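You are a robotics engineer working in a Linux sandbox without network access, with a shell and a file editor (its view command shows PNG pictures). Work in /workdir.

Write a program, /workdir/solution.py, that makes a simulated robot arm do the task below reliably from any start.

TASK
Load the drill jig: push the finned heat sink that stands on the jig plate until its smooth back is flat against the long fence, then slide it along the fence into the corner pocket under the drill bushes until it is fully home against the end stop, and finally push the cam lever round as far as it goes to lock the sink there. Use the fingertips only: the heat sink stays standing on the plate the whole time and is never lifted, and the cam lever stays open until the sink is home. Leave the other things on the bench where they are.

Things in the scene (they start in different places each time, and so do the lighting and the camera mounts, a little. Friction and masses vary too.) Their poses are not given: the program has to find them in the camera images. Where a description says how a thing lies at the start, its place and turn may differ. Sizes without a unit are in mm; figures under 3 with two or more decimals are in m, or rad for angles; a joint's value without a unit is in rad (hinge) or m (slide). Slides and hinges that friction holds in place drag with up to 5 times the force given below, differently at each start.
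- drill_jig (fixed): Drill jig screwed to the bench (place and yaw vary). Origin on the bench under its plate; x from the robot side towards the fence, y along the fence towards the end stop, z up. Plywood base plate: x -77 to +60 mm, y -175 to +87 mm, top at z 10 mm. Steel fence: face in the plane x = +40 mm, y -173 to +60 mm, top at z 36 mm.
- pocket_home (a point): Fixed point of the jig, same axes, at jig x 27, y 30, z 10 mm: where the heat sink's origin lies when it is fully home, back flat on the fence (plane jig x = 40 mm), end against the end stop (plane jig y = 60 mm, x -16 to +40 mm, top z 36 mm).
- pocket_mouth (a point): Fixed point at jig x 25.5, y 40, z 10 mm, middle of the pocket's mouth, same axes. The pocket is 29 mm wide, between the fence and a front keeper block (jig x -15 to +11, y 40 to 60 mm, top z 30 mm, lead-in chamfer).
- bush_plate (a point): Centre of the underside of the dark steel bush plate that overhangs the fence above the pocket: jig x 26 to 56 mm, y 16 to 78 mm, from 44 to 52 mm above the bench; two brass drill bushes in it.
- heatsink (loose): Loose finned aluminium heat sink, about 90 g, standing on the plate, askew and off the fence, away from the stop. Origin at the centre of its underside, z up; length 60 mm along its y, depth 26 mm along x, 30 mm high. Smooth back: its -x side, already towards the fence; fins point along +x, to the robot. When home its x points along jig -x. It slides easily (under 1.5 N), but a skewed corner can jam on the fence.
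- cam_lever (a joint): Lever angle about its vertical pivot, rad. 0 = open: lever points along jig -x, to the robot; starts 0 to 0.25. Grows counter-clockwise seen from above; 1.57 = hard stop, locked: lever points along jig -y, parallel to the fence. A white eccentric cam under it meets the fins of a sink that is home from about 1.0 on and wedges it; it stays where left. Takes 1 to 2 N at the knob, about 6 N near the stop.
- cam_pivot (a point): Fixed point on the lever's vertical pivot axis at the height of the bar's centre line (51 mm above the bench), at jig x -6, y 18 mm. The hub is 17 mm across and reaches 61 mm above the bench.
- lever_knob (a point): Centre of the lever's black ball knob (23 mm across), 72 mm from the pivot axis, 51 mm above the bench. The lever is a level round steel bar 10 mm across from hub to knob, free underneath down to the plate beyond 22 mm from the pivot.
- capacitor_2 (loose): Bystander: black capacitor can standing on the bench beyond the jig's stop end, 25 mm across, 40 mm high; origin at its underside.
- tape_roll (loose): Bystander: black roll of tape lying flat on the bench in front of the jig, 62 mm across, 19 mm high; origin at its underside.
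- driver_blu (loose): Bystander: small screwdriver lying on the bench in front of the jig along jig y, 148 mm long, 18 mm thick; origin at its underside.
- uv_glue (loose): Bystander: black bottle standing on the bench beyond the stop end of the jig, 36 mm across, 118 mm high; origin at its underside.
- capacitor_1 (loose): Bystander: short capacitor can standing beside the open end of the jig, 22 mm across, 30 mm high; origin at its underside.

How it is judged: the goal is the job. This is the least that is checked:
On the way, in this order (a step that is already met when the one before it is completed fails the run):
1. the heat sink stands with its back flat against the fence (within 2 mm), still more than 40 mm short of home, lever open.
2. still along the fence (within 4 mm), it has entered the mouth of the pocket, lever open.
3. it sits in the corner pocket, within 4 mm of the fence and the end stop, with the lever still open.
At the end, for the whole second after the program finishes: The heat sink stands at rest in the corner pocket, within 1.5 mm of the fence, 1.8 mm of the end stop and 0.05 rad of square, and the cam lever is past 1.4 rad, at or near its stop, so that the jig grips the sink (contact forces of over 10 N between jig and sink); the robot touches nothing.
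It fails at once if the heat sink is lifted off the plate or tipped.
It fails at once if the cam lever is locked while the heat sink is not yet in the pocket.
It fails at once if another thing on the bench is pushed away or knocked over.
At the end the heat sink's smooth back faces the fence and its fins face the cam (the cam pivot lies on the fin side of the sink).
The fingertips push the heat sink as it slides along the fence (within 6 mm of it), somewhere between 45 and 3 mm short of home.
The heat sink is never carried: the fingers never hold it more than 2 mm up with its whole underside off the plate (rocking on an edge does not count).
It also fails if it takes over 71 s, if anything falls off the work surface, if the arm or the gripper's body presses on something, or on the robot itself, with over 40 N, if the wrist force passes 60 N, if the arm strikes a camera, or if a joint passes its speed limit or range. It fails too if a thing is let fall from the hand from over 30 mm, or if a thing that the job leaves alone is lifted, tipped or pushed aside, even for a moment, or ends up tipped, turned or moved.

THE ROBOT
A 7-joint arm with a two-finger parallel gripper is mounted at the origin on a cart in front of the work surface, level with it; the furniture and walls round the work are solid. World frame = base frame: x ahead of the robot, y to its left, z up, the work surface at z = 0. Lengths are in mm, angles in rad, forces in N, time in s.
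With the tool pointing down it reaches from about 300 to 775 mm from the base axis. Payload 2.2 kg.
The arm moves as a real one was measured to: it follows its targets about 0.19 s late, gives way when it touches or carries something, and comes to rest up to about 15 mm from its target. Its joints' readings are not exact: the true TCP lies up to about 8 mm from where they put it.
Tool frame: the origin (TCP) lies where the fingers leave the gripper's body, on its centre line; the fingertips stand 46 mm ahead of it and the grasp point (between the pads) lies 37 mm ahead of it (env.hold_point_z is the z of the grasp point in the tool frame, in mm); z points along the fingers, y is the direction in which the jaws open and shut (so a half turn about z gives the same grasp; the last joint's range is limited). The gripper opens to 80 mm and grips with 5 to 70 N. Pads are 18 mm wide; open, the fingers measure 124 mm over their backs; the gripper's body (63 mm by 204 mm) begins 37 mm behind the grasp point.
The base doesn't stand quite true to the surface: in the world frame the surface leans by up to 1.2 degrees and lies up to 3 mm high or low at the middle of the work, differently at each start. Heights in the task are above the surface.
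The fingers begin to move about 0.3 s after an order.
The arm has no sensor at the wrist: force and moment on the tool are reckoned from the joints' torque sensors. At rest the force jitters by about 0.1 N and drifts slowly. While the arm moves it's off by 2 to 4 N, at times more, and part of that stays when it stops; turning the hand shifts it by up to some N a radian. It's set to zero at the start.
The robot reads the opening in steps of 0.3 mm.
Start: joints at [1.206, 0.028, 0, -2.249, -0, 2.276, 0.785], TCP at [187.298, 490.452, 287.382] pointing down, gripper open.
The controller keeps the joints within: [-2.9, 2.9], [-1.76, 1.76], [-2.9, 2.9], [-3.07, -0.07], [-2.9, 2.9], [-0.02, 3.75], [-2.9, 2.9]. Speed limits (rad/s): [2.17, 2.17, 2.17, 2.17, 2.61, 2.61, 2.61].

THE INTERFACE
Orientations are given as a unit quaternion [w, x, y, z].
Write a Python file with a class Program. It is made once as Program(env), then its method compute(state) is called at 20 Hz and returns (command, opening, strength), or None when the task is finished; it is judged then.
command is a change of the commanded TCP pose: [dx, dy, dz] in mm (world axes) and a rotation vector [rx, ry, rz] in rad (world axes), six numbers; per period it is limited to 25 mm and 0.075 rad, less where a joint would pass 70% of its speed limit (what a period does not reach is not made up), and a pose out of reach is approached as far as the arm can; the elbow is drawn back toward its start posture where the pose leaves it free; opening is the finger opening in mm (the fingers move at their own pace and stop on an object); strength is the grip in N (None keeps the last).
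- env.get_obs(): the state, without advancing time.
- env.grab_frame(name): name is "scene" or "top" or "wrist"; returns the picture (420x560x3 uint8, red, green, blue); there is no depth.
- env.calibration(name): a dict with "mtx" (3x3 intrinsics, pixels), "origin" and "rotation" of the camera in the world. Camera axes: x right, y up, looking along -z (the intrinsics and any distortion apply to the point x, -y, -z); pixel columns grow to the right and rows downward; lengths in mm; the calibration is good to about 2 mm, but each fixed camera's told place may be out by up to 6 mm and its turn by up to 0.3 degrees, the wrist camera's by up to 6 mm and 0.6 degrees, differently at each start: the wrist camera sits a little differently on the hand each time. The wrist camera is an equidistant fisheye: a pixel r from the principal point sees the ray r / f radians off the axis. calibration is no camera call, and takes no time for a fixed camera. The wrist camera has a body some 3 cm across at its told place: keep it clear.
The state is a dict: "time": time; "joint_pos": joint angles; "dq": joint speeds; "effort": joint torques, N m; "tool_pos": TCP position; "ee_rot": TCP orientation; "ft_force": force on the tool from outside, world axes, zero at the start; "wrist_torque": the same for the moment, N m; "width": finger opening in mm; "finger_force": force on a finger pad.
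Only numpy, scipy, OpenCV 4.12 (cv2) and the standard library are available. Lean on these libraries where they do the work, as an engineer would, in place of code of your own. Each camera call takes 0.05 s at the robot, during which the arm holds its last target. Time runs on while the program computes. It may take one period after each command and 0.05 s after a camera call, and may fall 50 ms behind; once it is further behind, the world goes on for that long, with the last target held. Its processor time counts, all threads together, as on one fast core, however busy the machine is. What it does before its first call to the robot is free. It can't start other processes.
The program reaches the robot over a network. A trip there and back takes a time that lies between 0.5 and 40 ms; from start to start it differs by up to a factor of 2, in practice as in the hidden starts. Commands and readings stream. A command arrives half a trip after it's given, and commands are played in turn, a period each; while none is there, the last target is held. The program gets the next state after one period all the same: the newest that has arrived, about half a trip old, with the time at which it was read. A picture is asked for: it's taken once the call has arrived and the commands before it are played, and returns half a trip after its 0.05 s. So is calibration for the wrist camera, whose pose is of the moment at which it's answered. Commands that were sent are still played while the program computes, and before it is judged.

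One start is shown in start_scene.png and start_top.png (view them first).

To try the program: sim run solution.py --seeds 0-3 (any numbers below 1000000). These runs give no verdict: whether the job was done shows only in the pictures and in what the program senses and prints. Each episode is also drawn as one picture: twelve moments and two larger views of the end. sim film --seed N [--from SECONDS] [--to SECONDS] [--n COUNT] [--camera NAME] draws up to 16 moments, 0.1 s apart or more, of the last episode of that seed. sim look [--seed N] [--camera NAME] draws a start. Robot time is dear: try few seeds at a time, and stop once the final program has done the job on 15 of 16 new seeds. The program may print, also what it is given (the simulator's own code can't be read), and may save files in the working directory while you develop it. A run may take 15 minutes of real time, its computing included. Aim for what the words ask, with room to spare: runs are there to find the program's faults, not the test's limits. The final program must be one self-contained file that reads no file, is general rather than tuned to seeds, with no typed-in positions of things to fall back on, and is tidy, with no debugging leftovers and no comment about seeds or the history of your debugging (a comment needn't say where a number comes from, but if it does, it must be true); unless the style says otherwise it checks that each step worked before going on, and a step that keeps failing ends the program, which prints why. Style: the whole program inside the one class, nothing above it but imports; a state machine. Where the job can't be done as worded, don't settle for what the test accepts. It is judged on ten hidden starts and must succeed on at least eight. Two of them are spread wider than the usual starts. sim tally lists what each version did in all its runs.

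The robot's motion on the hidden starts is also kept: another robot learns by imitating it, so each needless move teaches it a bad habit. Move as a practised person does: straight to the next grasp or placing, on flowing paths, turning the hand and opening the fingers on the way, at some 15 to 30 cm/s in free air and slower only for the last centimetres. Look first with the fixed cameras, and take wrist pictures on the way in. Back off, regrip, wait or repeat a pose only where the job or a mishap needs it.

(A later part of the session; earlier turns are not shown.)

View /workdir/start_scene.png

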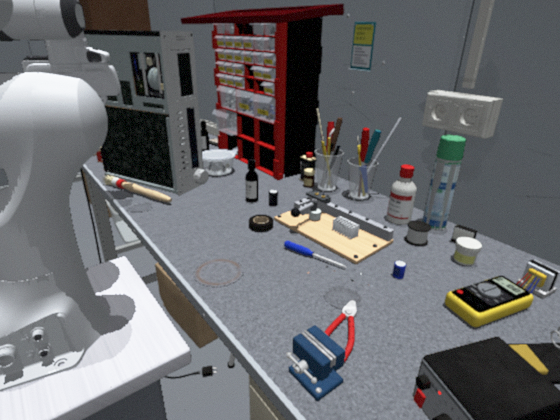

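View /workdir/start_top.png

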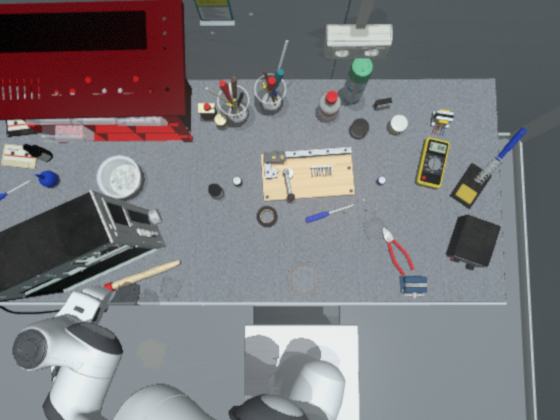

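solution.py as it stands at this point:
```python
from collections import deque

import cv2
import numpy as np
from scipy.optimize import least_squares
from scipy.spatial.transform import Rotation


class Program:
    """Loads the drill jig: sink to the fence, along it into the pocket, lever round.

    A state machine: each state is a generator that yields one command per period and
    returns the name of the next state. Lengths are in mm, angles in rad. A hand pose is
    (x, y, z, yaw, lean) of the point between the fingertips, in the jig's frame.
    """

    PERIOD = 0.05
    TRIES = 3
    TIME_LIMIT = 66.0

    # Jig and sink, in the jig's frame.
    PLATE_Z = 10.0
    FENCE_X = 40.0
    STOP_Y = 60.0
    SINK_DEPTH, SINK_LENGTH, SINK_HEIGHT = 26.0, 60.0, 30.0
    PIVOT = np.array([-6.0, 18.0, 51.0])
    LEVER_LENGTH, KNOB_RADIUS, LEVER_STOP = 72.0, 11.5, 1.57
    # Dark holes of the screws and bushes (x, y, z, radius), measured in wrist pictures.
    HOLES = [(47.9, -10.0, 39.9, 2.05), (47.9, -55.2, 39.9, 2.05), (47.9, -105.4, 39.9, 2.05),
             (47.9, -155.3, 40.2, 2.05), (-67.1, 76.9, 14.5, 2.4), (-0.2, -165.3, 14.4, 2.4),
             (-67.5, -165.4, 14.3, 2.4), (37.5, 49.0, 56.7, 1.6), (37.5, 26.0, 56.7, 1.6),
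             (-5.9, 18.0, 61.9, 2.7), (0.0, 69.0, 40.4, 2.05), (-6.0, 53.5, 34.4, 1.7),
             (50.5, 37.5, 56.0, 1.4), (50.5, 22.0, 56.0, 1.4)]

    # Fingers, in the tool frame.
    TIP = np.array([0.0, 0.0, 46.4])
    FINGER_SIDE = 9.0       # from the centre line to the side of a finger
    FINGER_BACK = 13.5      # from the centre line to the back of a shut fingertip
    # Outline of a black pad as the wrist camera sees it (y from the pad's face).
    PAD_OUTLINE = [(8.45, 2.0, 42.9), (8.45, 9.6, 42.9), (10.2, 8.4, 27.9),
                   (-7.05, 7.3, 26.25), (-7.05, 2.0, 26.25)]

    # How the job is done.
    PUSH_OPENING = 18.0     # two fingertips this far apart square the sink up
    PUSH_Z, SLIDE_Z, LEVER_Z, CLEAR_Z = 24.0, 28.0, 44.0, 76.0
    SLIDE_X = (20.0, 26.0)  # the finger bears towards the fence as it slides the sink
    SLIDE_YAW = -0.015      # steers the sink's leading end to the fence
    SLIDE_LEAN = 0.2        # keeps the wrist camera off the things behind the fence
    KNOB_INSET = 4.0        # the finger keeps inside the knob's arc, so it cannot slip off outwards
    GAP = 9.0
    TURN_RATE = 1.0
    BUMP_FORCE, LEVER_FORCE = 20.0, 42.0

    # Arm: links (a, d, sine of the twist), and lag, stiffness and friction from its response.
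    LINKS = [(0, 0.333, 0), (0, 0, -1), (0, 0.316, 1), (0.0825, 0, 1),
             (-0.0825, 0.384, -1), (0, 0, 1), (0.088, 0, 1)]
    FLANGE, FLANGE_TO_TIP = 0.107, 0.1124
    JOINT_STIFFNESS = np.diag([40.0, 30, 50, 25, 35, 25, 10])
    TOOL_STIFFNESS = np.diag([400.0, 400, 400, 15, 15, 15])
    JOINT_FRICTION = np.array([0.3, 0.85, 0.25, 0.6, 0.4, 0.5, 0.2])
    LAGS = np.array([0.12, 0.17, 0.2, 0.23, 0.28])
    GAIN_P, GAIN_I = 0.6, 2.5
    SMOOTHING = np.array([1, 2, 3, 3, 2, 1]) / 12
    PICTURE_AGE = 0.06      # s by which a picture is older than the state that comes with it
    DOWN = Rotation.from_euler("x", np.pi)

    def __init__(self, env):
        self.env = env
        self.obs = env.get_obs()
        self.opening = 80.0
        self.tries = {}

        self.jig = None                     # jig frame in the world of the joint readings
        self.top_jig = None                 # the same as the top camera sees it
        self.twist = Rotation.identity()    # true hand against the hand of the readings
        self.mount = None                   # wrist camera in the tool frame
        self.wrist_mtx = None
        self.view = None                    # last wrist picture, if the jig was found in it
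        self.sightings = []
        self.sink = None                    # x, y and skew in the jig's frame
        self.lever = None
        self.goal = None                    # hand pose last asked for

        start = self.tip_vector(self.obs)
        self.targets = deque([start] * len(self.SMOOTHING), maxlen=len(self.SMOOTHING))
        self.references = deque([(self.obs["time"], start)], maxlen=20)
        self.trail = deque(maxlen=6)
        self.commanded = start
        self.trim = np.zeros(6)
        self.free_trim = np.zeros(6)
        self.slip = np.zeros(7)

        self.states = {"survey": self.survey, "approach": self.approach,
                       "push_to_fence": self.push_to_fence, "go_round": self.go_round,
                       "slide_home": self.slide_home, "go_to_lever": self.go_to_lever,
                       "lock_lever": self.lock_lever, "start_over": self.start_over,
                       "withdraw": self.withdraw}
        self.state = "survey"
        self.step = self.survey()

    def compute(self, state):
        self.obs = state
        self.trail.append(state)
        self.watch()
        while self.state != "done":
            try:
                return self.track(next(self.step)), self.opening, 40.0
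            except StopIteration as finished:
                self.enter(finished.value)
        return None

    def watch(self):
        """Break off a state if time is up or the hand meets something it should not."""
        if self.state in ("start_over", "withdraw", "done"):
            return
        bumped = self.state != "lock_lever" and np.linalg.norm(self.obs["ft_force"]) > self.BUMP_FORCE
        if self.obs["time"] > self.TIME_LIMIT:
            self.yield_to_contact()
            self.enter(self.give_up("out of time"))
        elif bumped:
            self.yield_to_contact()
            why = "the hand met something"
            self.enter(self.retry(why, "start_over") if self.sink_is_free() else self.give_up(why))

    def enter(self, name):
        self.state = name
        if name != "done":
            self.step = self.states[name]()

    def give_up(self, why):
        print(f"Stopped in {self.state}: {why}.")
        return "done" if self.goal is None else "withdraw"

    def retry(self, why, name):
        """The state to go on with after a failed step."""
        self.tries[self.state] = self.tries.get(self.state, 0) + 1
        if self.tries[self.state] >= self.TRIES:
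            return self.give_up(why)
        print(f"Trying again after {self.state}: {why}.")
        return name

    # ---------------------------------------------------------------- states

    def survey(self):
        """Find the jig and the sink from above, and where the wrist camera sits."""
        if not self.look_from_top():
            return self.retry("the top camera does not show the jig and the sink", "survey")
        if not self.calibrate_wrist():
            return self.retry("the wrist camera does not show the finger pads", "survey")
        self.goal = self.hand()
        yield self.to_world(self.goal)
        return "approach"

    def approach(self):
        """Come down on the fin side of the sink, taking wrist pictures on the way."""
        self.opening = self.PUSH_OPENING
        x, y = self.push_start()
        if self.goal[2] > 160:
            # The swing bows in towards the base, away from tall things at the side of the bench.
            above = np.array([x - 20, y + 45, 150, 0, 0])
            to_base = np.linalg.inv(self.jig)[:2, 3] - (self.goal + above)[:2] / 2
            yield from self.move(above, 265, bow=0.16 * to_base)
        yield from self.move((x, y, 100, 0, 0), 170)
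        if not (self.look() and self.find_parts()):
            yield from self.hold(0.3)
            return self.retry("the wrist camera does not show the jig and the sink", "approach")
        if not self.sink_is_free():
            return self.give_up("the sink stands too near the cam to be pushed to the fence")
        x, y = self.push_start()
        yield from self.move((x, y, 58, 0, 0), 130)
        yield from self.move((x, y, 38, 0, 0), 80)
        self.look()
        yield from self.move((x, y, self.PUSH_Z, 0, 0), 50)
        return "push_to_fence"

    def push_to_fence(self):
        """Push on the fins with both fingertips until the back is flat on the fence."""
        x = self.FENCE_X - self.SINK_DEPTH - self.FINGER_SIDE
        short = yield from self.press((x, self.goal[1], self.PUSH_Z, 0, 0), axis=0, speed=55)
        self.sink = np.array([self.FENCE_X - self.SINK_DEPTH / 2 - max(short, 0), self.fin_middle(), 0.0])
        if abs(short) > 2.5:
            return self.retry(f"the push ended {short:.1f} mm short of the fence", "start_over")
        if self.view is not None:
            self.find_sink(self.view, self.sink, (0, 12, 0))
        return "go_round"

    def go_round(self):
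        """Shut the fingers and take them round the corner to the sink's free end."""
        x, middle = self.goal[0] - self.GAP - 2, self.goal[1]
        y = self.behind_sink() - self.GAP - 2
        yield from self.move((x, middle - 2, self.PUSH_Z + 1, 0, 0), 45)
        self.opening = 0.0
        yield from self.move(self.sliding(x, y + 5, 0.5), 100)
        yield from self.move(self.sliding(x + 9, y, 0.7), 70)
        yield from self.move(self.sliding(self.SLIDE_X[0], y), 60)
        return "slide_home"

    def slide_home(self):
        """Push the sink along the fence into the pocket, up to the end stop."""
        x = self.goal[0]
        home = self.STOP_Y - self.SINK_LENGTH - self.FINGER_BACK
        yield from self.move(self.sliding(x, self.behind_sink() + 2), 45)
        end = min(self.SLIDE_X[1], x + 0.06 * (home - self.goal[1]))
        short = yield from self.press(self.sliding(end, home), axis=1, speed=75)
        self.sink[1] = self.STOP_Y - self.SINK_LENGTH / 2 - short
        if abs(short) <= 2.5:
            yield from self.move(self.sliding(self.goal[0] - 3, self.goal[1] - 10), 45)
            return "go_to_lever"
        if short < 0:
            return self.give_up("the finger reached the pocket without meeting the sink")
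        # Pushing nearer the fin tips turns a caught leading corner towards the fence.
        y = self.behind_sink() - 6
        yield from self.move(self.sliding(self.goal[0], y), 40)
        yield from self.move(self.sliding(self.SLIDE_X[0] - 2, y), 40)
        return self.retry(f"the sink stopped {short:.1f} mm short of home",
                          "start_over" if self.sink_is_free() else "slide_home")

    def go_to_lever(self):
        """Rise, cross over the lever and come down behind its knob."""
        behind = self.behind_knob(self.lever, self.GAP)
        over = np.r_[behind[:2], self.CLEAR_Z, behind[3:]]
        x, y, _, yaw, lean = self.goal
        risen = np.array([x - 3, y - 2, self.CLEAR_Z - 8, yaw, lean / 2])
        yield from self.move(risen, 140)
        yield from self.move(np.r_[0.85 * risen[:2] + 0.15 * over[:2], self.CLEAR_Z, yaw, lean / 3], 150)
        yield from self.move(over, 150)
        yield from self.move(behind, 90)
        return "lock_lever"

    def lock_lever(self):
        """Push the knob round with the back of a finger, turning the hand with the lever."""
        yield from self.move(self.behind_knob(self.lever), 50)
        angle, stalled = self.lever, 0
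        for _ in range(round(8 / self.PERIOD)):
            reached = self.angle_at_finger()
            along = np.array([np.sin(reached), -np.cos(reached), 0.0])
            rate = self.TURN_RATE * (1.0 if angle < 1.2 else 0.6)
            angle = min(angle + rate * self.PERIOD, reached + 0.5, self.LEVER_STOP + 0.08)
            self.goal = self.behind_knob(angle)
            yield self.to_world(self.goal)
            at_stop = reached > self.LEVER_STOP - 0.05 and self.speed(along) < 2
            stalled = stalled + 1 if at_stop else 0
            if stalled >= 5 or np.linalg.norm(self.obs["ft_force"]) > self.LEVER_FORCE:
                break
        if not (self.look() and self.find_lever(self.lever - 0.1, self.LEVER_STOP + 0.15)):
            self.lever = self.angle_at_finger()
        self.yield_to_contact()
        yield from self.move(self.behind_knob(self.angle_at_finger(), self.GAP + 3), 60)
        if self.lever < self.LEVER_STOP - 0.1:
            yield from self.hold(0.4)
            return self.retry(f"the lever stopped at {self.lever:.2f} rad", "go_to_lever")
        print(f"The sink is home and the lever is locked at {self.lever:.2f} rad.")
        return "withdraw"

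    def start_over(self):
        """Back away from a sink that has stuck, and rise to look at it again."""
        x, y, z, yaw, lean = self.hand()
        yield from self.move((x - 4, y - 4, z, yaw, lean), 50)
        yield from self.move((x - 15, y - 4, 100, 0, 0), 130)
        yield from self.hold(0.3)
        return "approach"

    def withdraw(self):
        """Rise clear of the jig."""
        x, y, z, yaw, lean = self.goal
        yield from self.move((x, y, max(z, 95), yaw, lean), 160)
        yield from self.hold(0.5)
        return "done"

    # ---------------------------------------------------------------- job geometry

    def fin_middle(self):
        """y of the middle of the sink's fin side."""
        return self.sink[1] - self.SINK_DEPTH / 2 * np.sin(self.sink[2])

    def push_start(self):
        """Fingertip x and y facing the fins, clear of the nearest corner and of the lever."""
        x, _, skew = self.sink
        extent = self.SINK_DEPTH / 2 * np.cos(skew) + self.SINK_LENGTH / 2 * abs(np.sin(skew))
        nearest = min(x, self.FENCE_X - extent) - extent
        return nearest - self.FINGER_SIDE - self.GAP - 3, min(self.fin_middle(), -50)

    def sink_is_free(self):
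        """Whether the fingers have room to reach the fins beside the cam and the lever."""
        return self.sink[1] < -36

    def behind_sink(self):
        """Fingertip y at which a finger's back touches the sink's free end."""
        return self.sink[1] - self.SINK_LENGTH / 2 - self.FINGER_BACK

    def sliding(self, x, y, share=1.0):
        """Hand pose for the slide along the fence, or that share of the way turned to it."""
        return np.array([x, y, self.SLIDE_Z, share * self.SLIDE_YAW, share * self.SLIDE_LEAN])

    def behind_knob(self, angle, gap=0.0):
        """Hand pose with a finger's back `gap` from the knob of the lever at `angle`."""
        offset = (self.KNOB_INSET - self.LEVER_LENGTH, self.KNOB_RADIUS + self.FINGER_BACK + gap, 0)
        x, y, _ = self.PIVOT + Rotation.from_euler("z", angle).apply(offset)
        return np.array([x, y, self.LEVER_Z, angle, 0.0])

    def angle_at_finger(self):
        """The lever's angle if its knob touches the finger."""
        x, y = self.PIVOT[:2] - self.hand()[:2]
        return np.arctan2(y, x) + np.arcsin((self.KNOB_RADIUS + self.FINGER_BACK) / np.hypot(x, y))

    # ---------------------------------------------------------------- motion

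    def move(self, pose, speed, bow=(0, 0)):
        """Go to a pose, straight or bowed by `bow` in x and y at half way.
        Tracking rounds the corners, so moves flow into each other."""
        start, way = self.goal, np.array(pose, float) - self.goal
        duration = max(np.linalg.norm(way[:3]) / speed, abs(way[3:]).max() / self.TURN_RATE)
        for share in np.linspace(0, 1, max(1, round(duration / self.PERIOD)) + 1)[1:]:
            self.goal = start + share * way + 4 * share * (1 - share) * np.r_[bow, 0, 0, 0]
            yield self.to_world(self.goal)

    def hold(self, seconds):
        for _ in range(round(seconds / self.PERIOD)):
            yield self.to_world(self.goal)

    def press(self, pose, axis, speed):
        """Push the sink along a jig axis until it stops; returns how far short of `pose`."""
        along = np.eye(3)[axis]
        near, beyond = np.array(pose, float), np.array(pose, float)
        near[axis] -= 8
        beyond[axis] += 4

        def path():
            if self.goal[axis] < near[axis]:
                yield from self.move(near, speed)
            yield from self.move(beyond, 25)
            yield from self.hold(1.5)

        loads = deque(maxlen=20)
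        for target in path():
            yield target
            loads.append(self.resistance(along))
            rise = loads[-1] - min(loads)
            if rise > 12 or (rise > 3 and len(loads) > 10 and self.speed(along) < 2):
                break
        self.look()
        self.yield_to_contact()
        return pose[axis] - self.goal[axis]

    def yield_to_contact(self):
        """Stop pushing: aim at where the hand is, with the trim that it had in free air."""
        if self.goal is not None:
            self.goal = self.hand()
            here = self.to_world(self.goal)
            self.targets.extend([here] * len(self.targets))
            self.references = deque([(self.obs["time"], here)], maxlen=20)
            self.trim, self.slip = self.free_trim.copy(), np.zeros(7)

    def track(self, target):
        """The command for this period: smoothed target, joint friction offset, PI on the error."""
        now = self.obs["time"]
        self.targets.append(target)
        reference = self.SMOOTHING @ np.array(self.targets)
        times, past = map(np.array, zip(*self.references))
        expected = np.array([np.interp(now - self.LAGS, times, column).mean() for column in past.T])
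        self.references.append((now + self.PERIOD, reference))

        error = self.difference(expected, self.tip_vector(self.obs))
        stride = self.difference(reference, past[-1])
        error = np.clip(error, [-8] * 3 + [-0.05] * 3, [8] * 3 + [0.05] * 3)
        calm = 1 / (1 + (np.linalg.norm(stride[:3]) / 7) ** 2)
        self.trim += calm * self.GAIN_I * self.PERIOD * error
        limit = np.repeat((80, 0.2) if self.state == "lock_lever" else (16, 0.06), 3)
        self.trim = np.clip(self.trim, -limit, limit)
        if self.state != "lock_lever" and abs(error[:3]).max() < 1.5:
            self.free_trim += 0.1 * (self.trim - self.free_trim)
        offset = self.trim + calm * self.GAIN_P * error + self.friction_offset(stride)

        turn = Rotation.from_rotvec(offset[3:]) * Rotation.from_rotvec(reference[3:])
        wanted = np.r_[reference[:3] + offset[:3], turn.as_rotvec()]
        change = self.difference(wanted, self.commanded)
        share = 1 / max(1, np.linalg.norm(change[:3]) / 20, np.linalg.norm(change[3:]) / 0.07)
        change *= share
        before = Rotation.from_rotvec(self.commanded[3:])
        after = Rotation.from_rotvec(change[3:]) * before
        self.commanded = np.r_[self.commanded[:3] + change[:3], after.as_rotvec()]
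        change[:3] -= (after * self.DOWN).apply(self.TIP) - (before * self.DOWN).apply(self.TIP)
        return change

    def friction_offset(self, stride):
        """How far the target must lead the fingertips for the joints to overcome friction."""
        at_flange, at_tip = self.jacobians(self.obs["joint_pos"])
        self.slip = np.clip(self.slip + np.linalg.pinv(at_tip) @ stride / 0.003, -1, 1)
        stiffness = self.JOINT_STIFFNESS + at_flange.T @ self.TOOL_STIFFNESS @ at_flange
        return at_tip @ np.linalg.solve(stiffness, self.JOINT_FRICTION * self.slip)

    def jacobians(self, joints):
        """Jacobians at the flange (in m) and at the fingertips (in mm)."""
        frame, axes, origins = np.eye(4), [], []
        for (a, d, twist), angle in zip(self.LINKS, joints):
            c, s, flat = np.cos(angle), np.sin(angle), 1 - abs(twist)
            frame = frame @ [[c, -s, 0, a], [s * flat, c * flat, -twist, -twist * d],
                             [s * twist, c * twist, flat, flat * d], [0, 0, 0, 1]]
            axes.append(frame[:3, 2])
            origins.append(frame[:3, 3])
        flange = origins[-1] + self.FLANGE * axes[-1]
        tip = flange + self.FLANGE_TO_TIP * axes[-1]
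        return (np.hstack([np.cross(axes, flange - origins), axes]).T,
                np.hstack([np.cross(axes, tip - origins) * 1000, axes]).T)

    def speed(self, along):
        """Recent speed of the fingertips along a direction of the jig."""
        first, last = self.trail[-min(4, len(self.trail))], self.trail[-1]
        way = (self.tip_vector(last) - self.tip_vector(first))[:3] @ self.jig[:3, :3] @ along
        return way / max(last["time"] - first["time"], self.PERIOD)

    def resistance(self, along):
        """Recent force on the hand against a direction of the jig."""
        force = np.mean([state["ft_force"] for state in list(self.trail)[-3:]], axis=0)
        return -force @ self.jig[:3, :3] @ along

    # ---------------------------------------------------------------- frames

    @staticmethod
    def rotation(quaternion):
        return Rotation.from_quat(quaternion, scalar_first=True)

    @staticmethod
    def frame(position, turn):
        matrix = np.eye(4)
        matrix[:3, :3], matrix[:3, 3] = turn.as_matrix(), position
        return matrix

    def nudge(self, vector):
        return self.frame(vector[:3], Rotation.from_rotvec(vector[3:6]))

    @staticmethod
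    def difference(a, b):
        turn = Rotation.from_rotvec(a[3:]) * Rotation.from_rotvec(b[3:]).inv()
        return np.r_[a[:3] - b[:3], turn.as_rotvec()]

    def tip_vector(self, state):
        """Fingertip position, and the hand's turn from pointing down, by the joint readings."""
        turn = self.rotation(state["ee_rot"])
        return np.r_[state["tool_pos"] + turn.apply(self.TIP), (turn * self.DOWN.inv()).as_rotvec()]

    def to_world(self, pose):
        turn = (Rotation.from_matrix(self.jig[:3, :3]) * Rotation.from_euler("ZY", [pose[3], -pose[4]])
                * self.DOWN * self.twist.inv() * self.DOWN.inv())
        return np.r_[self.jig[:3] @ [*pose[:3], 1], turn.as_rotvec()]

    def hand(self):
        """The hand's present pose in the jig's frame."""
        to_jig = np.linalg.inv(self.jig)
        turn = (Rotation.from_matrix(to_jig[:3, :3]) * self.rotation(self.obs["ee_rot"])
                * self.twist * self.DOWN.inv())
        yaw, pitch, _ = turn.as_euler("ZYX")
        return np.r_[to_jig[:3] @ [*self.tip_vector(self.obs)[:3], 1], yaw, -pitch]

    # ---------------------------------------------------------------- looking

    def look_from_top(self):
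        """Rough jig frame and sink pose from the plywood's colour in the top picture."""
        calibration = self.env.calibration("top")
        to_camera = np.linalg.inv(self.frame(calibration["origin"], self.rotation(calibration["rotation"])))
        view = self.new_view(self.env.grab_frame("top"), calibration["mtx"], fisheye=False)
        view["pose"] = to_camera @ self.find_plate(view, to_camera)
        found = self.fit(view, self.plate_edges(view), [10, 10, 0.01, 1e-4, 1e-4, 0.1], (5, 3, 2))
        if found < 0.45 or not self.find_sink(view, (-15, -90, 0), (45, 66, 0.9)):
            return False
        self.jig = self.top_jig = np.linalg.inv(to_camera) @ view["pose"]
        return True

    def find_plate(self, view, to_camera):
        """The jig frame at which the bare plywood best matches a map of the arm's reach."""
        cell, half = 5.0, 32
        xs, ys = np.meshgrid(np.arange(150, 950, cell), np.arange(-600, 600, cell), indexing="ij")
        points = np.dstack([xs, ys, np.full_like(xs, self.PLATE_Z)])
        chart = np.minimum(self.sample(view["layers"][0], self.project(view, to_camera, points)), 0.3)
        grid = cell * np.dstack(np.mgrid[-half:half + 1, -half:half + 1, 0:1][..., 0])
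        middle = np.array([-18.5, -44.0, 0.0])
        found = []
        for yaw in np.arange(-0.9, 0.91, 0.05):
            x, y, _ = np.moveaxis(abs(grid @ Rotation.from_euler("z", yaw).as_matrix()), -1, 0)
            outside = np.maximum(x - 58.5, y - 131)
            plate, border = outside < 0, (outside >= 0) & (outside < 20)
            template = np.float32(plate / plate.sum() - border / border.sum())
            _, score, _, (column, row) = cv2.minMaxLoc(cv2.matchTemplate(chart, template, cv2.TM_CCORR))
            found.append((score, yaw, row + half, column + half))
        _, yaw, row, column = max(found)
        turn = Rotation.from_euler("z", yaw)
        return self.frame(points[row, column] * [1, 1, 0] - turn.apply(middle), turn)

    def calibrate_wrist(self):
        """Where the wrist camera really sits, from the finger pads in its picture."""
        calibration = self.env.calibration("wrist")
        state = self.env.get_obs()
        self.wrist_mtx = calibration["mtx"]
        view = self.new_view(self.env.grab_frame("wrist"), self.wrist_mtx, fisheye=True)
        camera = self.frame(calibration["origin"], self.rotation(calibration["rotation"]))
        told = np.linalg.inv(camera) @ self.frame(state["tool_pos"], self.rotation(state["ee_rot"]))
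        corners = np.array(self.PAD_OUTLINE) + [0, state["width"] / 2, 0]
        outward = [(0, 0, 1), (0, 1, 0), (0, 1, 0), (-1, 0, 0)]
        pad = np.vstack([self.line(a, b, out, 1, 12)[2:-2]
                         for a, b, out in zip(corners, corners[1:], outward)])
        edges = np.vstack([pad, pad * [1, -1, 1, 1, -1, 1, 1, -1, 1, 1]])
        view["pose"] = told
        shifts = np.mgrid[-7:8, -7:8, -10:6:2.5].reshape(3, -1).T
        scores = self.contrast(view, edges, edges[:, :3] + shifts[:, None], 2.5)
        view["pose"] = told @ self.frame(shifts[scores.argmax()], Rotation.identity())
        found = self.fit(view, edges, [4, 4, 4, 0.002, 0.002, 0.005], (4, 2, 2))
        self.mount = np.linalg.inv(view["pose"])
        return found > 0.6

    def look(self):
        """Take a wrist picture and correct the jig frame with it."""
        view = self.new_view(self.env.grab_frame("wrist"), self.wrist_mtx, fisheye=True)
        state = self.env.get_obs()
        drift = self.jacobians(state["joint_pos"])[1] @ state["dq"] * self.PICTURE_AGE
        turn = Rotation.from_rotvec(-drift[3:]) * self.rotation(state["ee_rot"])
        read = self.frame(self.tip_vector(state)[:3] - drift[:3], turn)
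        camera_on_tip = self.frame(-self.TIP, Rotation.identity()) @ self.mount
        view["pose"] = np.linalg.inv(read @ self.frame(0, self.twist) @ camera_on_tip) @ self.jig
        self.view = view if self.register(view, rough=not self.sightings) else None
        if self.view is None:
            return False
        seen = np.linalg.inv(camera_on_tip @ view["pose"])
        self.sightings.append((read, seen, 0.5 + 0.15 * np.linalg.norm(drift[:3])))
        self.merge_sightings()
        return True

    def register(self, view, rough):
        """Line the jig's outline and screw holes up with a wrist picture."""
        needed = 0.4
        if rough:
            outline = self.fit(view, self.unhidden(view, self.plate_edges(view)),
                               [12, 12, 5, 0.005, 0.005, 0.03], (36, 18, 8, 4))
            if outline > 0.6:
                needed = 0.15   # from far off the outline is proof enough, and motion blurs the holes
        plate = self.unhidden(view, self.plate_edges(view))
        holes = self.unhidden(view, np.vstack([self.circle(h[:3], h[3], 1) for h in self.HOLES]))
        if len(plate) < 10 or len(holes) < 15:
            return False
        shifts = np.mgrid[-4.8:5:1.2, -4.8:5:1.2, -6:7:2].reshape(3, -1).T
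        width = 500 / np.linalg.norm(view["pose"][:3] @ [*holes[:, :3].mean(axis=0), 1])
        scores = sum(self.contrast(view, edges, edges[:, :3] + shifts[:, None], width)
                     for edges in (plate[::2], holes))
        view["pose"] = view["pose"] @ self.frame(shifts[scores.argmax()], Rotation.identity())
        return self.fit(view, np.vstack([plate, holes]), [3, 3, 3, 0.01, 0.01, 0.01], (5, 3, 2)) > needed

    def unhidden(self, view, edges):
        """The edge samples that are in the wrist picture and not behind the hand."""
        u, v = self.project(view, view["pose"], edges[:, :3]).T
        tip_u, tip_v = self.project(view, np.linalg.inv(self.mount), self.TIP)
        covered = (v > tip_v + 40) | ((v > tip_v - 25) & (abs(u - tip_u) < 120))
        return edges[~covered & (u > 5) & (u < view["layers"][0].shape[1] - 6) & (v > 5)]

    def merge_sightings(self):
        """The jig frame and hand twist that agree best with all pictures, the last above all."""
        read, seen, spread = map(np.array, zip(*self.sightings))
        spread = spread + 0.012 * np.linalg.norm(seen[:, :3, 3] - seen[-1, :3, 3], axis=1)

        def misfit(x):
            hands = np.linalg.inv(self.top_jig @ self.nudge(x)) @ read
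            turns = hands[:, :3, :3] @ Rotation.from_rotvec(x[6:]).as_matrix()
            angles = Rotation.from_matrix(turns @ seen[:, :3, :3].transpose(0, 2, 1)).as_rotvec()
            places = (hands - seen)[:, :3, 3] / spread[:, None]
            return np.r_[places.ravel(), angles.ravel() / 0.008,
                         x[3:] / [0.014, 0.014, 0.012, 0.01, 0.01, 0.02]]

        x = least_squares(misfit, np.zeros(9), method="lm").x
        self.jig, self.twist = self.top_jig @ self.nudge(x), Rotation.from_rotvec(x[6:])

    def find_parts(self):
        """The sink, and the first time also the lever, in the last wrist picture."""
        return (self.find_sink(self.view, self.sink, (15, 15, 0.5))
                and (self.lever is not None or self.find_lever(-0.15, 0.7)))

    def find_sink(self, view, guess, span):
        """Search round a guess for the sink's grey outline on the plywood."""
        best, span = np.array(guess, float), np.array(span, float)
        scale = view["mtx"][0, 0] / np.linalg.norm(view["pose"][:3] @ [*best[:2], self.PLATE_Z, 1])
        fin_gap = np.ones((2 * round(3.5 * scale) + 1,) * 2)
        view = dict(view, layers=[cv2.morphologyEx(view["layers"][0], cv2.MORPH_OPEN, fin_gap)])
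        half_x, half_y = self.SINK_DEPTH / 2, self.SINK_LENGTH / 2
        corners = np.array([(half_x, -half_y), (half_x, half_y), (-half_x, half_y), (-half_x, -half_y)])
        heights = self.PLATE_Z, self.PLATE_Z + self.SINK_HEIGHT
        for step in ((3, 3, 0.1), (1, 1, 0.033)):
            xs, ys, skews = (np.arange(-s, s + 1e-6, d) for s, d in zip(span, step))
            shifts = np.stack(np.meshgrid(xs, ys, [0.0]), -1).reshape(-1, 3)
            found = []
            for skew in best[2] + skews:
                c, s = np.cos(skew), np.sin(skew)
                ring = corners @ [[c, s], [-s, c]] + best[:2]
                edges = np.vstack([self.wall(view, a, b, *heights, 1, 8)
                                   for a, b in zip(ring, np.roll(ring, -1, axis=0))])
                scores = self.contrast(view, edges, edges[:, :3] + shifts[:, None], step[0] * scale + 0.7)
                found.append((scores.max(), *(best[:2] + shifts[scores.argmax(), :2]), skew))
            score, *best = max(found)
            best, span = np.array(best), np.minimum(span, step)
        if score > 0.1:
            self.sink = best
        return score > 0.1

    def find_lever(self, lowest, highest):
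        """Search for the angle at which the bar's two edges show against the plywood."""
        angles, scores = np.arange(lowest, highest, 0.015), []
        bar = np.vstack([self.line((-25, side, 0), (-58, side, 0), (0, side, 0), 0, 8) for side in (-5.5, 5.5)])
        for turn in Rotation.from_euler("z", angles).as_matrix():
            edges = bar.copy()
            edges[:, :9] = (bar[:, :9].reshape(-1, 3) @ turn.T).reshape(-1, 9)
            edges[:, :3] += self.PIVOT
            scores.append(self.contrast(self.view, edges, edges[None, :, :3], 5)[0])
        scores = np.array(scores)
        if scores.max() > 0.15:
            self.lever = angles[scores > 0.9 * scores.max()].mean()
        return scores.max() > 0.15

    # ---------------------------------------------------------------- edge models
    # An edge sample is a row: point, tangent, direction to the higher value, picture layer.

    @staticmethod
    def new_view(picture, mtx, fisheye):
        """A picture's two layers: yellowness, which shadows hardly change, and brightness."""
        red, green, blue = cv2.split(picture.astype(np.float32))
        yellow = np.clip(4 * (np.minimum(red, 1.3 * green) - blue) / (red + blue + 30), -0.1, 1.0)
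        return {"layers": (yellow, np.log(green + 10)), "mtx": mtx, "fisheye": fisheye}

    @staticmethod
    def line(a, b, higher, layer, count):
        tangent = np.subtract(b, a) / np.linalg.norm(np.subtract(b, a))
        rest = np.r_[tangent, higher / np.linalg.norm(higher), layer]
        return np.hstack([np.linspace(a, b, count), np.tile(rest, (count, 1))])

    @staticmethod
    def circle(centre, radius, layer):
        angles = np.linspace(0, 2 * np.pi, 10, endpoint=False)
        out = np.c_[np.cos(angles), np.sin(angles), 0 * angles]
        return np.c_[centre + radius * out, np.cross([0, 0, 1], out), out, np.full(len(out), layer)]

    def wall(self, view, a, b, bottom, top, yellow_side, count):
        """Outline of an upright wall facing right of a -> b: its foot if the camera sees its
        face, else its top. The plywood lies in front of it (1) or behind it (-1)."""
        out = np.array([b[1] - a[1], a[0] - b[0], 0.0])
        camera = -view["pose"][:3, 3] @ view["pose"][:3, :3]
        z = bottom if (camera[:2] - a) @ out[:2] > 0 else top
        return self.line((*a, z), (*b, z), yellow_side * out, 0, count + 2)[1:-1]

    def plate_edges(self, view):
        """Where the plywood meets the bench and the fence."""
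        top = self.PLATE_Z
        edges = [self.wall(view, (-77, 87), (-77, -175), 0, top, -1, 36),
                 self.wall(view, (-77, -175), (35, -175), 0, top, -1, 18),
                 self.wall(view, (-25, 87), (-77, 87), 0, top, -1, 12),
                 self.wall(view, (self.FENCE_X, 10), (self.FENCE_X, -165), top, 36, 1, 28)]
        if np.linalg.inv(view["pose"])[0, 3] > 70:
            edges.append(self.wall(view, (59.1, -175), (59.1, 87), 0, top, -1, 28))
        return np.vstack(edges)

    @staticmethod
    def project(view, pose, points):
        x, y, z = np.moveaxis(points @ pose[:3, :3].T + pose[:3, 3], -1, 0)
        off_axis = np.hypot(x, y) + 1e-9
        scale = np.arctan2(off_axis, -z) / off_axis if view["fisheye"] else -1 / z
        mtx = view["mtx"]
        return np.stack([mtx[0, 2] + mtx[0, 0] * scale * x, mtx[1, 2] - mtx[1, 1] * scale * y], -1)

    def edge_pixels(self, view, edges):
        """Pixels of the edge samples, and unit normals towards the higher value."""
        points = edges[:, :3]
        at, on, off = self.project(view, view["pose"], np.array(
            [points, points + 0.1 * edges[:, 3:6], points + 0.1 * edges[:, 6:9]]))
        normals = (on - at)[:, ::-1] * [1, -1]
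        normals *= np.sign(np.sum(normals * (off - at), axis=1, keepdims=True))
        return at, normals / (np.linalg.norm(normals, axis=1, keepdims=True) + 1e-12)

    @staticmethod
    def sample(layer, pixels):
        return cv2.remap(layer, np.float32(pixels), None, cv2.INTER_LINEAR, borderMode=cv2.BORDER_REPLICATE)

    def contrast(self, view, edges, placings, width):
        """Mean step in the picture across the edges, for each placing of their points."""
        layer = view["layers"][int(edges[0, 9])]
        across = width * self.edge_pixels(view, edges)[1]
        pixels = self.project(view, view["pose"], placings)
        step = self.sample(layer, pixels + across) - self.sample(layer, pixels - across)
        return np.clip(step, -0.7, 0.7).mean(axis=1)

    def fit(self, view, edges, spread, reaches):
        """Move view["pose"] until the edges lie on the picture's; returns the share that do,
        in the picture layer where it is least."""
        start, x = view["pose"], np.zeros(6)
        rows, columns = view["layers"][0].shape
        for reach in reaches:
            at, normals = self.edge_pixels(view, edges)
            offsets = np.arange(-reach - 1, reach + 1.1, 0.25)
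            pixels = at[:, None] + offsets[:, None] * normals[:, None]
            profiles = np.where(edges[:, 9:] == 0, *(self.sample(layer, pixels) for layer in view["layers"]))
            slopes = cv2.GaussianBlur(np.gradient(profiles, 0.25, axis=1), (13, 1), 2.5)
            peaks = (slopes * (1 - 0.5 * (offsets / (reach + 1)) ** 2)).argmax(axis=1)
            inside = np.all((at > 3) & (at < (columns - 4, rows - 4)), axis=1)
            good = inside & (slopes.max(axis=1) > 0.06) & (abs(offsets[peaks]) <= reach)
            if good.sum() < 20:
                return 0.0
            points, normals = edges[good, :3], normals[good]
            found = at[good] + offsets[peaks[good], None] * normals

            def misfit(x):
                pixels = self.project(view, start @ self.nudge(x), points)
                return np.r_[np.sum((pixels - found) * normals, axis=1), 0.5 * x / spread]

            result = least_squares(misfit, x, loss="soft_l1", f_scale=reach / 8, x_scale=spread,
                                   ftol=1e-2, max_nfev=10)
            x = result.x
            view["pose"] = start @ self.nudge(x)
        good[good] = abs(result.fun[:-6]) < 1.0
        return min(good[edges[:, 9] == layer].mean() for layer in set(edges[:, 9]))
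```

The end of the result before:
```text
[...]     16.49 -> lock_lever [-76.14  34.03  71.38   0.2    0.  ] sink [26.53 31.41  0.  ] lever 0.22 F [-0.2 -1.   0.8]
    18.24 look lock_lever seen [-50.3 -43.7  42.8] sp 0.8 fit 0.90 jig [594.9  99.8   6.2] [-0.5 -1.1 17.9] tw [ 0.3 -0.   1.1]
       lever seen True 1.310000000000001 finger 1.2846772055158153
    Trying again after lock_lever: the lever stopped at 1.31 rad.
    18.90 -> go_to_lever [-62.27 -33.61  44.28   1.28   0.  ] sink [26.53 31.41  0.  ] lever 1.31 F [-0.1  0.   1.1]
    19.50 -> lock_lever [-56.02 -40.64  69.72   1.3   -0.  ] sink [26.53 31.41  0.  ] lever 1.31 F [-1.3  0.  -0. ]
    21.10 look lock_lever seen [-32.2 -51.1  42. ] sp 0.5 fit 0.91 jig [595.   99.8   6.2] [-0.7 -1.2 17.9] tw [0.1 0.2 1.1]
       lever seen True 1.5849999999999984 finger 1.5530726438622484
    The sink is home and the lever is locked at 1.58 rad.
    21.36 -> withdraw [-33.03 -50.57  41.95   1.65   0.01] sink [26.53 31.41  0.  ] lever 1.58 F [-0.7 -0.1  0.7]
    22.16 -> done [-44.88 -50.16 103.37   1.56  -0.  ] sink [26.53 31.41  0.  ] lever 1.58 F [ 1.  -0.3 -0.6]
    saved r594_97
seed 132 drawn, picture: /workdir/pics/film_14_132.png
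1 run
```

```bash
cd /workdir; sed -n 1,345p solution.py; awk 'length>110{print FILENAME": "FNR": "length}' solution.py; python3 -m pyflakes solution.py
```

```text
from collections import deque

import cv2
import numpy as np
from scipy.optimize import least_squares
from scipy.spatial.transform import Rotation


class Program:
    """Loads the drill jig: sink to the fence, along it into the pocket, lever round.

    A state machine: each state is a generator that yields one command per period and
    returns the name of the next state. Lengths are in mm, angles in rad. A hand pose is
    (x, y, z, yaw, lean) of the point between the fingertips, in the jig's frame.
    """

    PERIOD = 0.05
    TRIES = 3
    TIME_LIMIT = 66.0

    # Jig and sink, in the jig's frame.
    PLATE_Z = 10.0
    FENCE_X = 40.0
    STOP_Y = 60.0
    SINK_DEPTH, SINK_LENGTH, SINK_HEIGHT = 26.0, 60.0, 30.0
    PIVOT = np.array([-6.0, 18.0, 51.0])
    LEVER_LENGTH, KNOB_RADIUS, LEVER_STOP = 72.0, 11.5, 1.57
    # Dark holes of the screws and bushes (x, y, z, radius), measured in wrist pictures.
    HOLES = [(47.9, -10.0, 39.9, 2.05), (47.9, -55.2, 39.9, 2.05), (47.9, -105.4, 39.9, 2.05),
             (47.9, -155.3, 40.2, 2.05), (-67.1, 76.9, 14.5, 2.4), (-0.2, -165.3, 14.4, 2.4),
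             (-67.5, -165.4, 14.3, 2.4), (37.5, 49.0, 56.7, 1.6), (37.5, 26.0, 56.7, 1.6),
             (-5.9, 18.0, 61.9, 2.7), (0.0, 69.0, 40.4, 2.05), (-6.0, 53.5, 34.4, 1.7),
             (50.5, 37.5, 56.0, 1.4), (50.5, 22.0, 56.0, 1.4)]

    # Fingers, in the tool frame.
    TIP = np.array([0.0, 0.0, 46.4])
    FINGER_SIDE = 9.0       # from the centre line to the side of a finger
    FINGER_BACK = 13.5      # from the centre line to the back of a shut fingertip
    # Outline of a black pad as the wrist camera sees it (y from the pad's face).
    PAD_OUTLINE = [(8.45, 2.0, 42.9), (8.45, 9.6, 42.9), (10.2, 8.4, 27.9),
                   (-7.05, 7.3, 26.25), (-7.05, 2.0, 26.25)]

    # How the job is done.
    PUSH_OPENING = 18.0     # two fingertips this far apart square the sink up
    PUSH_Z, SLIDE_Z, LEVER_Z, CLEAR_Z = 24.0, 28.0, 44.0, 76.0
    SLIDE_X = (20.0, 26.0)  # the finger bears towards the fence as it slides the sink
    SLIDE_YAW = -0.015      # steers the sink's leading end to the fence
    SLIDE_LEAN = 0.2        # keeps the wrist camera off the things behind the fence
    KNOB_INSET = 4.0        # the finger keeps inside the knob's arc, so it cannot slip off outwards
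    GAP = 9.0
    TURN_RATE = 1.0
    BUMP_FORCE, LEVER_FORCE = 20.0, 42.0

    # Arm: links (a, d, sine of the twist), and lag, stiffness and friction from its response.
    LINKS = [(0, 0.333, 0), (0, 0, -1), (0, 0.316, 1), (0.0825, 0, 1),
             (-0.0825, 0.384, -1), (0, 0, 1), (0.088, 0, 1)]
    FLANGE, FLANGE_TO_TIP = 0.107, 0.1124
    JOINT_STIFFNESS = np.diag([40.0, 30, 50, 25, 35, 25, 10])
    TOOL_STIFFNESS = np.diag([400.0, 400, 400, 15, 15, 15])
    JOINT_FRICTION = np.array([0.3, 0.85, 0.25, 0.6, 0.4, 0.5, 0.2])
    LAGS = np.array([0.12, 0.17, 0.2, 0.23, 0.28])
    GAIN_P, GAIN_I = 0.6, 2.5
    SMOOTHING = np.array([1, 2, 3, 3, 2, 1]) / 12
    PICTURE_AGE = 0.06      # s by which a picture is older than the state that comes with it
    DOWN = Rotation.from_euler("x", np.pi)

    def __init__(self, env):
        self.env = env
        self.obs = env.get_obs()
        self.opening = 80.0
        self.tries = {}

        self.jig = None                     # jig frame in the world of the joint readings
        self.top_jig = None                 # the same as the top camera sees it
        self.twist = Rotation.identity()    # true hand against the hand of the readings
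        self.mount = None                   # wrist camera in the tool frame
        self.wrist_mtx = None
        self.view = None                    # last wrist picture, if the jig was found in it
        self.sightings = []
        self.sink = None                    # x, y and skew in the jig's frame
        self.lever = None
        self.goal = None                    # hand pose last asked for

        start = self.tip_vector(self.obs)
        self.targets = deque([start] * len(self.SMOOTHING), maxlen=len(self.SMOOTHING))
        self.references = deque([(self.obs["time"], start)], maxlen=20)
        self.trail = deque(maxlen=6)
        self.commanded = start
        self.trim = np.zeros(6)
        self.free_trim = np.zeros(6)
        self.slip = np.zeros(7)

        self.states = {"survey": self.survey, "approach": self.approach,
                       "push_to_fence": self.push_to_fence, "go_round": self.go_round,
                       "slide_home": self.slide_home, "go_to_lever": self.go_to_lever,
                       "lock_lever": self.lock_lever, "start_over": self.start_over,
                       "withdraw": self.withdraw}
        self.state = "survey"
        self.step = self.survey()

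    def compute(self, state):
        self.obs = state
        self.trail.append(state)
        self.watch()
        while self.state != "done":
            try:
                return self.track(next(self.step)), self.opening, 40.0
            except StopIteration as finished:
                self.enter(finished.value)
        return None

    def watch(self):
        """Break off a state if time is up or the hand meets something it should not."""
        if self.state in ("start_over", "withdraw", "done"):
            return
        bumped = self.state != "lock_lever" and np.linalg.norm(self.obs["ft_force"]) > self.BUMP_FORCE
        if self.obs["time"] > self.TIME_LIMIT:
            self.yield_to_contact()
            self.enter(self.give_up("out of time"))
        elif bumped:
            self.yield_to_contact()
            why = "the hand met something"
            self.enter(self.retry(why, "start_over") if self.sink_is_free() else self.give_up(why))

    def enter(self, name):
        self.state = name
        if name != "done":
            self.step = self.states[name]()

    def give_up(self, why):
        print(f"Stopped in {self.state}: {why}.")
        return "done" if self.goal is None else "withdraw"

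    def retry(self, why, name):
        """The state to go on with after a failed step."""
        self.tries[self.state] = self.tries.get(self.state, 0) + 1
        if self.tries[self.state] >= self.TRIES:
            return self.give_up(why)
        print(f"Trying again after {self.state}: {why}.")
        return name

    # ---------------------------------------------------------------- states

    def survey(self):
        """Find the jig and the sink from above, and where the wrist camera sits."""
        if not self.look_from_top():
            return self.retry("the top camera does not show the jig and the sink", "survey")
        if not self.calibrate_wrist():
            return self.retry("the wrist camera does not show the finger pads", "survey")
        self.goal = self.hand()
        yield self.to_world(self.goal)
        return "approach"

    def approach(self):
        """Come down on the fin side of the sink, taking wrist pictures on the way."""
        self.opening = self.PUSH_OPENING
        x, y = self.push_start()
        if self.goal[2] > 160:
            # The swing bows in towards the base, away from tall things at the side of the bench.
            above = np.array([x - 20, y + 45, 150, 0, 0])
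            to_base = np.linalg.inv(self.jig)[:2, 3] - (self.goal + above)[:2] / 2
            yield from self.move(above, 265, bow=0.16 * to_base)
        yield from self.move((x, y, 100, 0, 0), 170)
        if not (self.look() and self.find_parts()):
            yield from self.hold(0.3)
            return self.retry("the wrist camera does not show the jig and the sink", "approach")
        if not self.sink_is_free():
            return self.give_up("the sink stands too near the cam to be pushed to the fence")
        x, y = self.push_start()
        yield from self.move((x, y, 58, 0, 0), 130)
        yield from self.move((x, y, 38, 0, 0), 80)
        self.look()
        yield from self.move((x, y, self.PUSH_Z, 0, 0), 50)
        return "push_to_fence"

    def push_to_fence(self):
        """Push on the fins with both fingertips until the back is flat on the fence."""
        x = self.FENCE_X - self.SINK_DEPTH - self.FINGER_SIDE
        short = yield from self.press((x, self.goal[1], self.PUSH_Z, 0, 0), axis=0, speed=55)
        self.sink = np.array([self.FENCE_X - self.SINK_DEPTH / 2 - max(short, 0), self.fin_middle(), 0.0])
        if abs(short) > 2.5:
            return self.retry(f"the push ended {short:.1f} mm short of the fence", "start_over")
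        if self.view is not None:
            self.find_sink(self.view, self.sink, (0, 12, 0))
        return "go_round"

    def go_round(self):
        """Shut the fingers and take them round the corner to the sink's free end."""
        x, middle = self.goal[0] - self.GAP - 2, self.goal[1]
        y = self.behind_sink() - self.GAP - 2
        yield from self.move((x, middle - 2, self.PUSH_Z + 1, 0, 0), 45)
        self.opening = 0.0
        yield from self.move(self.sliding(x, y + 5, 0.5), 100)
        yield from self.move(self.sliding(x + 9, y, 0.7), 70)
        yield from self.move(self.sliding(self.SLIDE_X[0], y), 60)
        return "slide_home"

    def slide_home(self):
        """Push the sink along the fence into the pocket, up to the end stop."""
        x = self.goal[0]
        home = self.STOP_Y - self.SINK_LENGTH - self.FINGER_BACK
        yield from self.move(self.sliding(x, self.behind_sink() + 2), 45)
        end = min(self.SLIDE_X[1], x + 0.06 * (home - self.goal[1]))
        short = yield from self.press(self.sliding(end, home), axis=1, speed=75)
        self.sink[1] = self.STOP_Y - self.SINK_LENGTH / 2 - short
        if abs(short) <= 2.5:
            yield from self.move(self.sliding(self.goal[0] - 3, self.goal[1] - 10), 45)
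            return "go_to_lever"
        if short < 0:
            return self.give_up("the finger reached the pocket without meeting the sink")
        # Pushing nearer the fin tips turns a caught leading corner towards the fence.
        y = self.behind_sink() - 6
        yield from self.move(self.sliding(self.goal[0], y), 40)
        yield from self.move(self.sliding(self.SLIDE_X[0] - 2, y), 40)
        return self.retry(f"the sink stopped {short:.1f} mm short of home",
                          "start_over" if self.sink_is_free() else "slide_home")

    def go_to_lever(self):
        """Rise, cross over the lever and come down behind its knob."""
        behind = self.behind_knob(self.lever, self.GAP)
        over = np.r_[behind[:2], self.CLEAR_Z, behind[3:]]
        x, y, _, yaw, lean = self.goal
        risen = np.array([x - 3, y - 2, self.CLEAR_Z - 8, yaw, lean / 2])
        yield from self.move(risen, 140)
        yield from self.move(np.r_[0.85 * risen[:2] + 0.15 * over[:2], self.CLEAR_Z, yaw, lean / 3], 150)
        yield from self.move(over, 150)
        yield from self.move(behind, 90)
        return "lock_lever"

    def lock_lever(self):
        """Push the knob round with the back of a finger, turning the hand with the lever."""
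        yield from self.move(self.behind_knob(self.lever), 50)
        angle, stalled = self.lever, 0
        for _ in range(round(8 / self.PERIOD)):
            reached = self.angle_at_finger()
            along = np.array([np.sin(reached), -np.cos(reached), 0.0])
            rate = self.TURN_RATE * (1.0 if angle < 1.2 else 0.6)
            angle = min(angle + rate * self.PERIOD, reached + 0.5, self.LEVER_STOP + 0.08)
            self.goal = self.behind_knob(angle)
            yield self.to_world(self.goal)
            at_stop = reached > self.LEVER_STOP - 0.05 and self.speed(along) < 2
            stalled = stalled + 1 if at_stop else 0
            if stalled >= 5 or np.linalg.norm(self.obs["ft_force"]) > self.LEVER_FORCE:
                break
        if not (self.look() and self.find_lever(self.lever - 0.1, self.LEVER_STOP + 0.15)):
            self.lever = self.angle_at_finger()
        self.yield_to_contact()
        yield from self.move(self.behind_knob(self.angle_at_finger(), self.GAP + 3), 60)
        if self.lever < self.LEVER_STOP - 0.1:
            yield from self.hold(0.4)
            return self.retry(f"the lever stopped at {self.lever:.2f} rad", "go_to_lever")
        print(f"The sink is home and the lever is locked at {self.lever:.2f} rad.")
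        return "withdraw"

    def start_over(self):
        """Back away from a sink that has stuck, and rise to look at it again."""
        x, y, z, yaw, lean = self.hand()
        yield from self.move((x - 4, y - 4, z, yaw, lean), 50)
        yield from self.move((x - 15, y - 4, 100, 0, 0), 130)
        yield from self.hold(0.3)
        return "approach"

    def withdraw(self):
        """Rise clear of the jig."""
        x, y, z, yaw, lean = self.goal
        yield from self.move((x, y, max(z, 95), yaw, lean), 160)
        yield from self.hold(0.5)
        return "done"

    # ---------------------------------------------------------------- job geometry

    def fin_middle(self):
        """y of the middle of the sink's fin side."""
        return self.sink[1] - self.SINK_DEPTH / 2 * np.sin(self.sink[2])

    def push_start(self):
        """Fingertip x and y facing the fins, clear of the nearest corner and of the lever."""
        x, _, skew = self.sink
        extent = self.SINK_DEPTH / 2 * np.cos(skew) + self.SINK_LENGTH / 2 * abs(np.sin(skew))
        nearest = min(x, self.FENCE_X - extent) - extent
        return nearest - self.FINGER_SIDE - self.GAP - 3, min(self.fin_middle(), -50)

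    def sink_is_free(self):
        """Whether the fingers have room to reach the fins beside the cam and the lever."""
        return self.sink[1] < -36

    def behind_sink(self):
        """Fingertip y at which a finger's back touches the sink's free end."""
        return self.sink[1] - self.SINK_LENGTH / 2 - self.FINGER_BACK

    def sliding(self, x, y, share=1.0):
        """Hand pose for the slide along the fence, or that share of the way turned to it."""
        return np.array([x, y, self.SLIDE_Z, share * self.SLIDE_YAW, share * self.SLIDE_LEAN])

    def behind_knob(self, angle, gap=0.0):
        """Hand pose with a finger's back `gap` from the knob of the lever at `angle`."""
        offset = (self.KNOB_INSET - self.LEVER_LENGTH, self.KNOB_RADIUS + self.FINGER_BACK + gap, 0)
        x, y, _ = self.PIVOT + Rotation.from_euler("z", angle).apply(offset)
        return np.array([x, y, self.LEVER_Z, angle, 0.0])

    def angle_at_finger(self):
        """The lever's angle if its knob touches the finger."""
        x, y = self.PIVOT[:2] - self.hand()[:2]
        return np.arctan2(y, x) + np.arcsin((self.KNOB_RADIUS + self.FINGER_BACK) / np.hypot(x, y))

    # ---------------------------------------------------------------- motion

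    def move(self, pose, speed, bow=(0, 0)):
        """Go to a pose, straight or bowed by `bow` in x and y at half way.
        Tracking rounds the corners, so moves flow into each other."""
        start, way = self.goal, np.array(pose, float) - self.goal
        duration = max(np.linalg.norm(way[:3]) / speed, abs(way[3:]).max() / self.TURN_RATE)
        for share in np.linspace(0, 1, max(1, round(duration / self.PERIOD)) + 1)[1:]:
            self.goal = start + share * way + 4 * share * (1 - share) * np.r_[bow, 0, 0, 0]
            yield self.to_world(self.goal)

    def hold(self, seconds):
        for _ in range(round(seconds / self.PERIOD)):
            yield self.to_world(self.goal)

    def press(self, pose, axis, speed):
        """Push the sink along a jig axis until it stops; returns how far short of `pose`."""
        along = np.eye(3)[axis]
        near, beyond = np.array(pose, float), np.array(pose, float)
        near[axis] -= 8
        beyond[axis] += 4

        def path():
            if self.goal[axis] < near[axis]:
                yield from self.move(near, speed)
            yield from self.move(beyond, 25)
            yield from self.hold(1.5)

        loads = deque(maxlen=20)
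        for target in path():
            yield target
            loads.append(self.resistance(along))
            rise = loads[-1] - min(loads)
            if rise > 12 or (rise > 3 and len(loads) > 10 and self.speed(along) < 2):
                break
        self.look()
        self.yield_to_contact()
        return pose[axis] - self.goal[axis]

    def yield_to_contact(self):
solution.py: 603: 112
```

```bash
cd /workdir; cat > ed6.py <<'E'
exec(open('edlib.py').read())
rep("    # Arm: links (a, d, sine of the twist), and lag, stiffness and friction from its response.","    # Arm model: links (a and d in m, sine of the twist), stiffness, friction (N m), lag (s).")
rep("        self.trim = np.zeros(6)\n        self.free_trim = np.zeros(6)\n        self.slip = np.zeros(7)\n",
"""        self.trim = np.zeros(6)             # integral of the tracking error
        self.free_trim = np.zeros(6)        # its usual value when nothing resists the hand
        self.slip = np.zeros(7)             # which way each joint was last moved, -1 to 1
""")
rep("    GAP = 9.0\n","    GAP = 9.0               # clearance for coming alongside a part\n")
rep("        if found < 0.45 or not self.find_sink(view, (-15, -90, 0), (45, 66, 0.9)):","        open_plate = (-15, -90, 0), (45, 66, 0.9)   # middle and half size of the area searched\n        if found < 0.45 or not self.find_sink(view, *open_plate):")
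rep("""                 self.wall(view, (self.FENCE_X, 10), (self.FENCE_X, -165), top, 36, 1, 28)]""","""                 self.wall(view, (self.FENCE_X, 10), (self.FENCE_X, -165), top, 36, 1, 28)]""")
rep("""self.sample(layer, pixels) for layer in view["layers"]))""","""self.sample(layer, pixels) for layer in view["layers"]))""")
open('solution.py','w').write(s)
E
python3 ed6.py; sed -n 600,606p solution.py; python3 - <<'E'
s=open('/workdir/solution.py').read()
a='''            profiles = np.where(edges[:, 9:] == 0, *(self.sample(layer, pixels) for layer in view["layers"]))'''
assert a in s
s=s.replace(a,'''            yellow, bright = (self.sample(layer, pixels) for layer in view["layers"])
            profiles = np.where(edges[:, 9:] == 0, yellow, bright)''')
a='''        return self.fit(view, np.vstack([plate, holes])'''
open('/workdir/solution.py','w').write(s)
E
awk 'length>110{print FNR": "$0}' solution.py
```

```text

    def find_lever(self, lowest, highest):
        """Search for the angle at which the bar's two edges show against the plywood."""
        angles, scores = np.arange(lowest, highest, 0.015), []
        bar = np.vstack([self.line((-25, side, 0), (-58, side, 0), (0, side, 0), 0, 8) for side in (-5.5, 5.5)])
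        for turn in Rotation.from_euler("z", angles).as_matrix():
            edges = bar.copy()
604:         bar = np.vstack([self.line((-25, side, 0), (-58, side, 0), (0, side, 0), 0, 8) for side in (-5.5, 5.5)])
```

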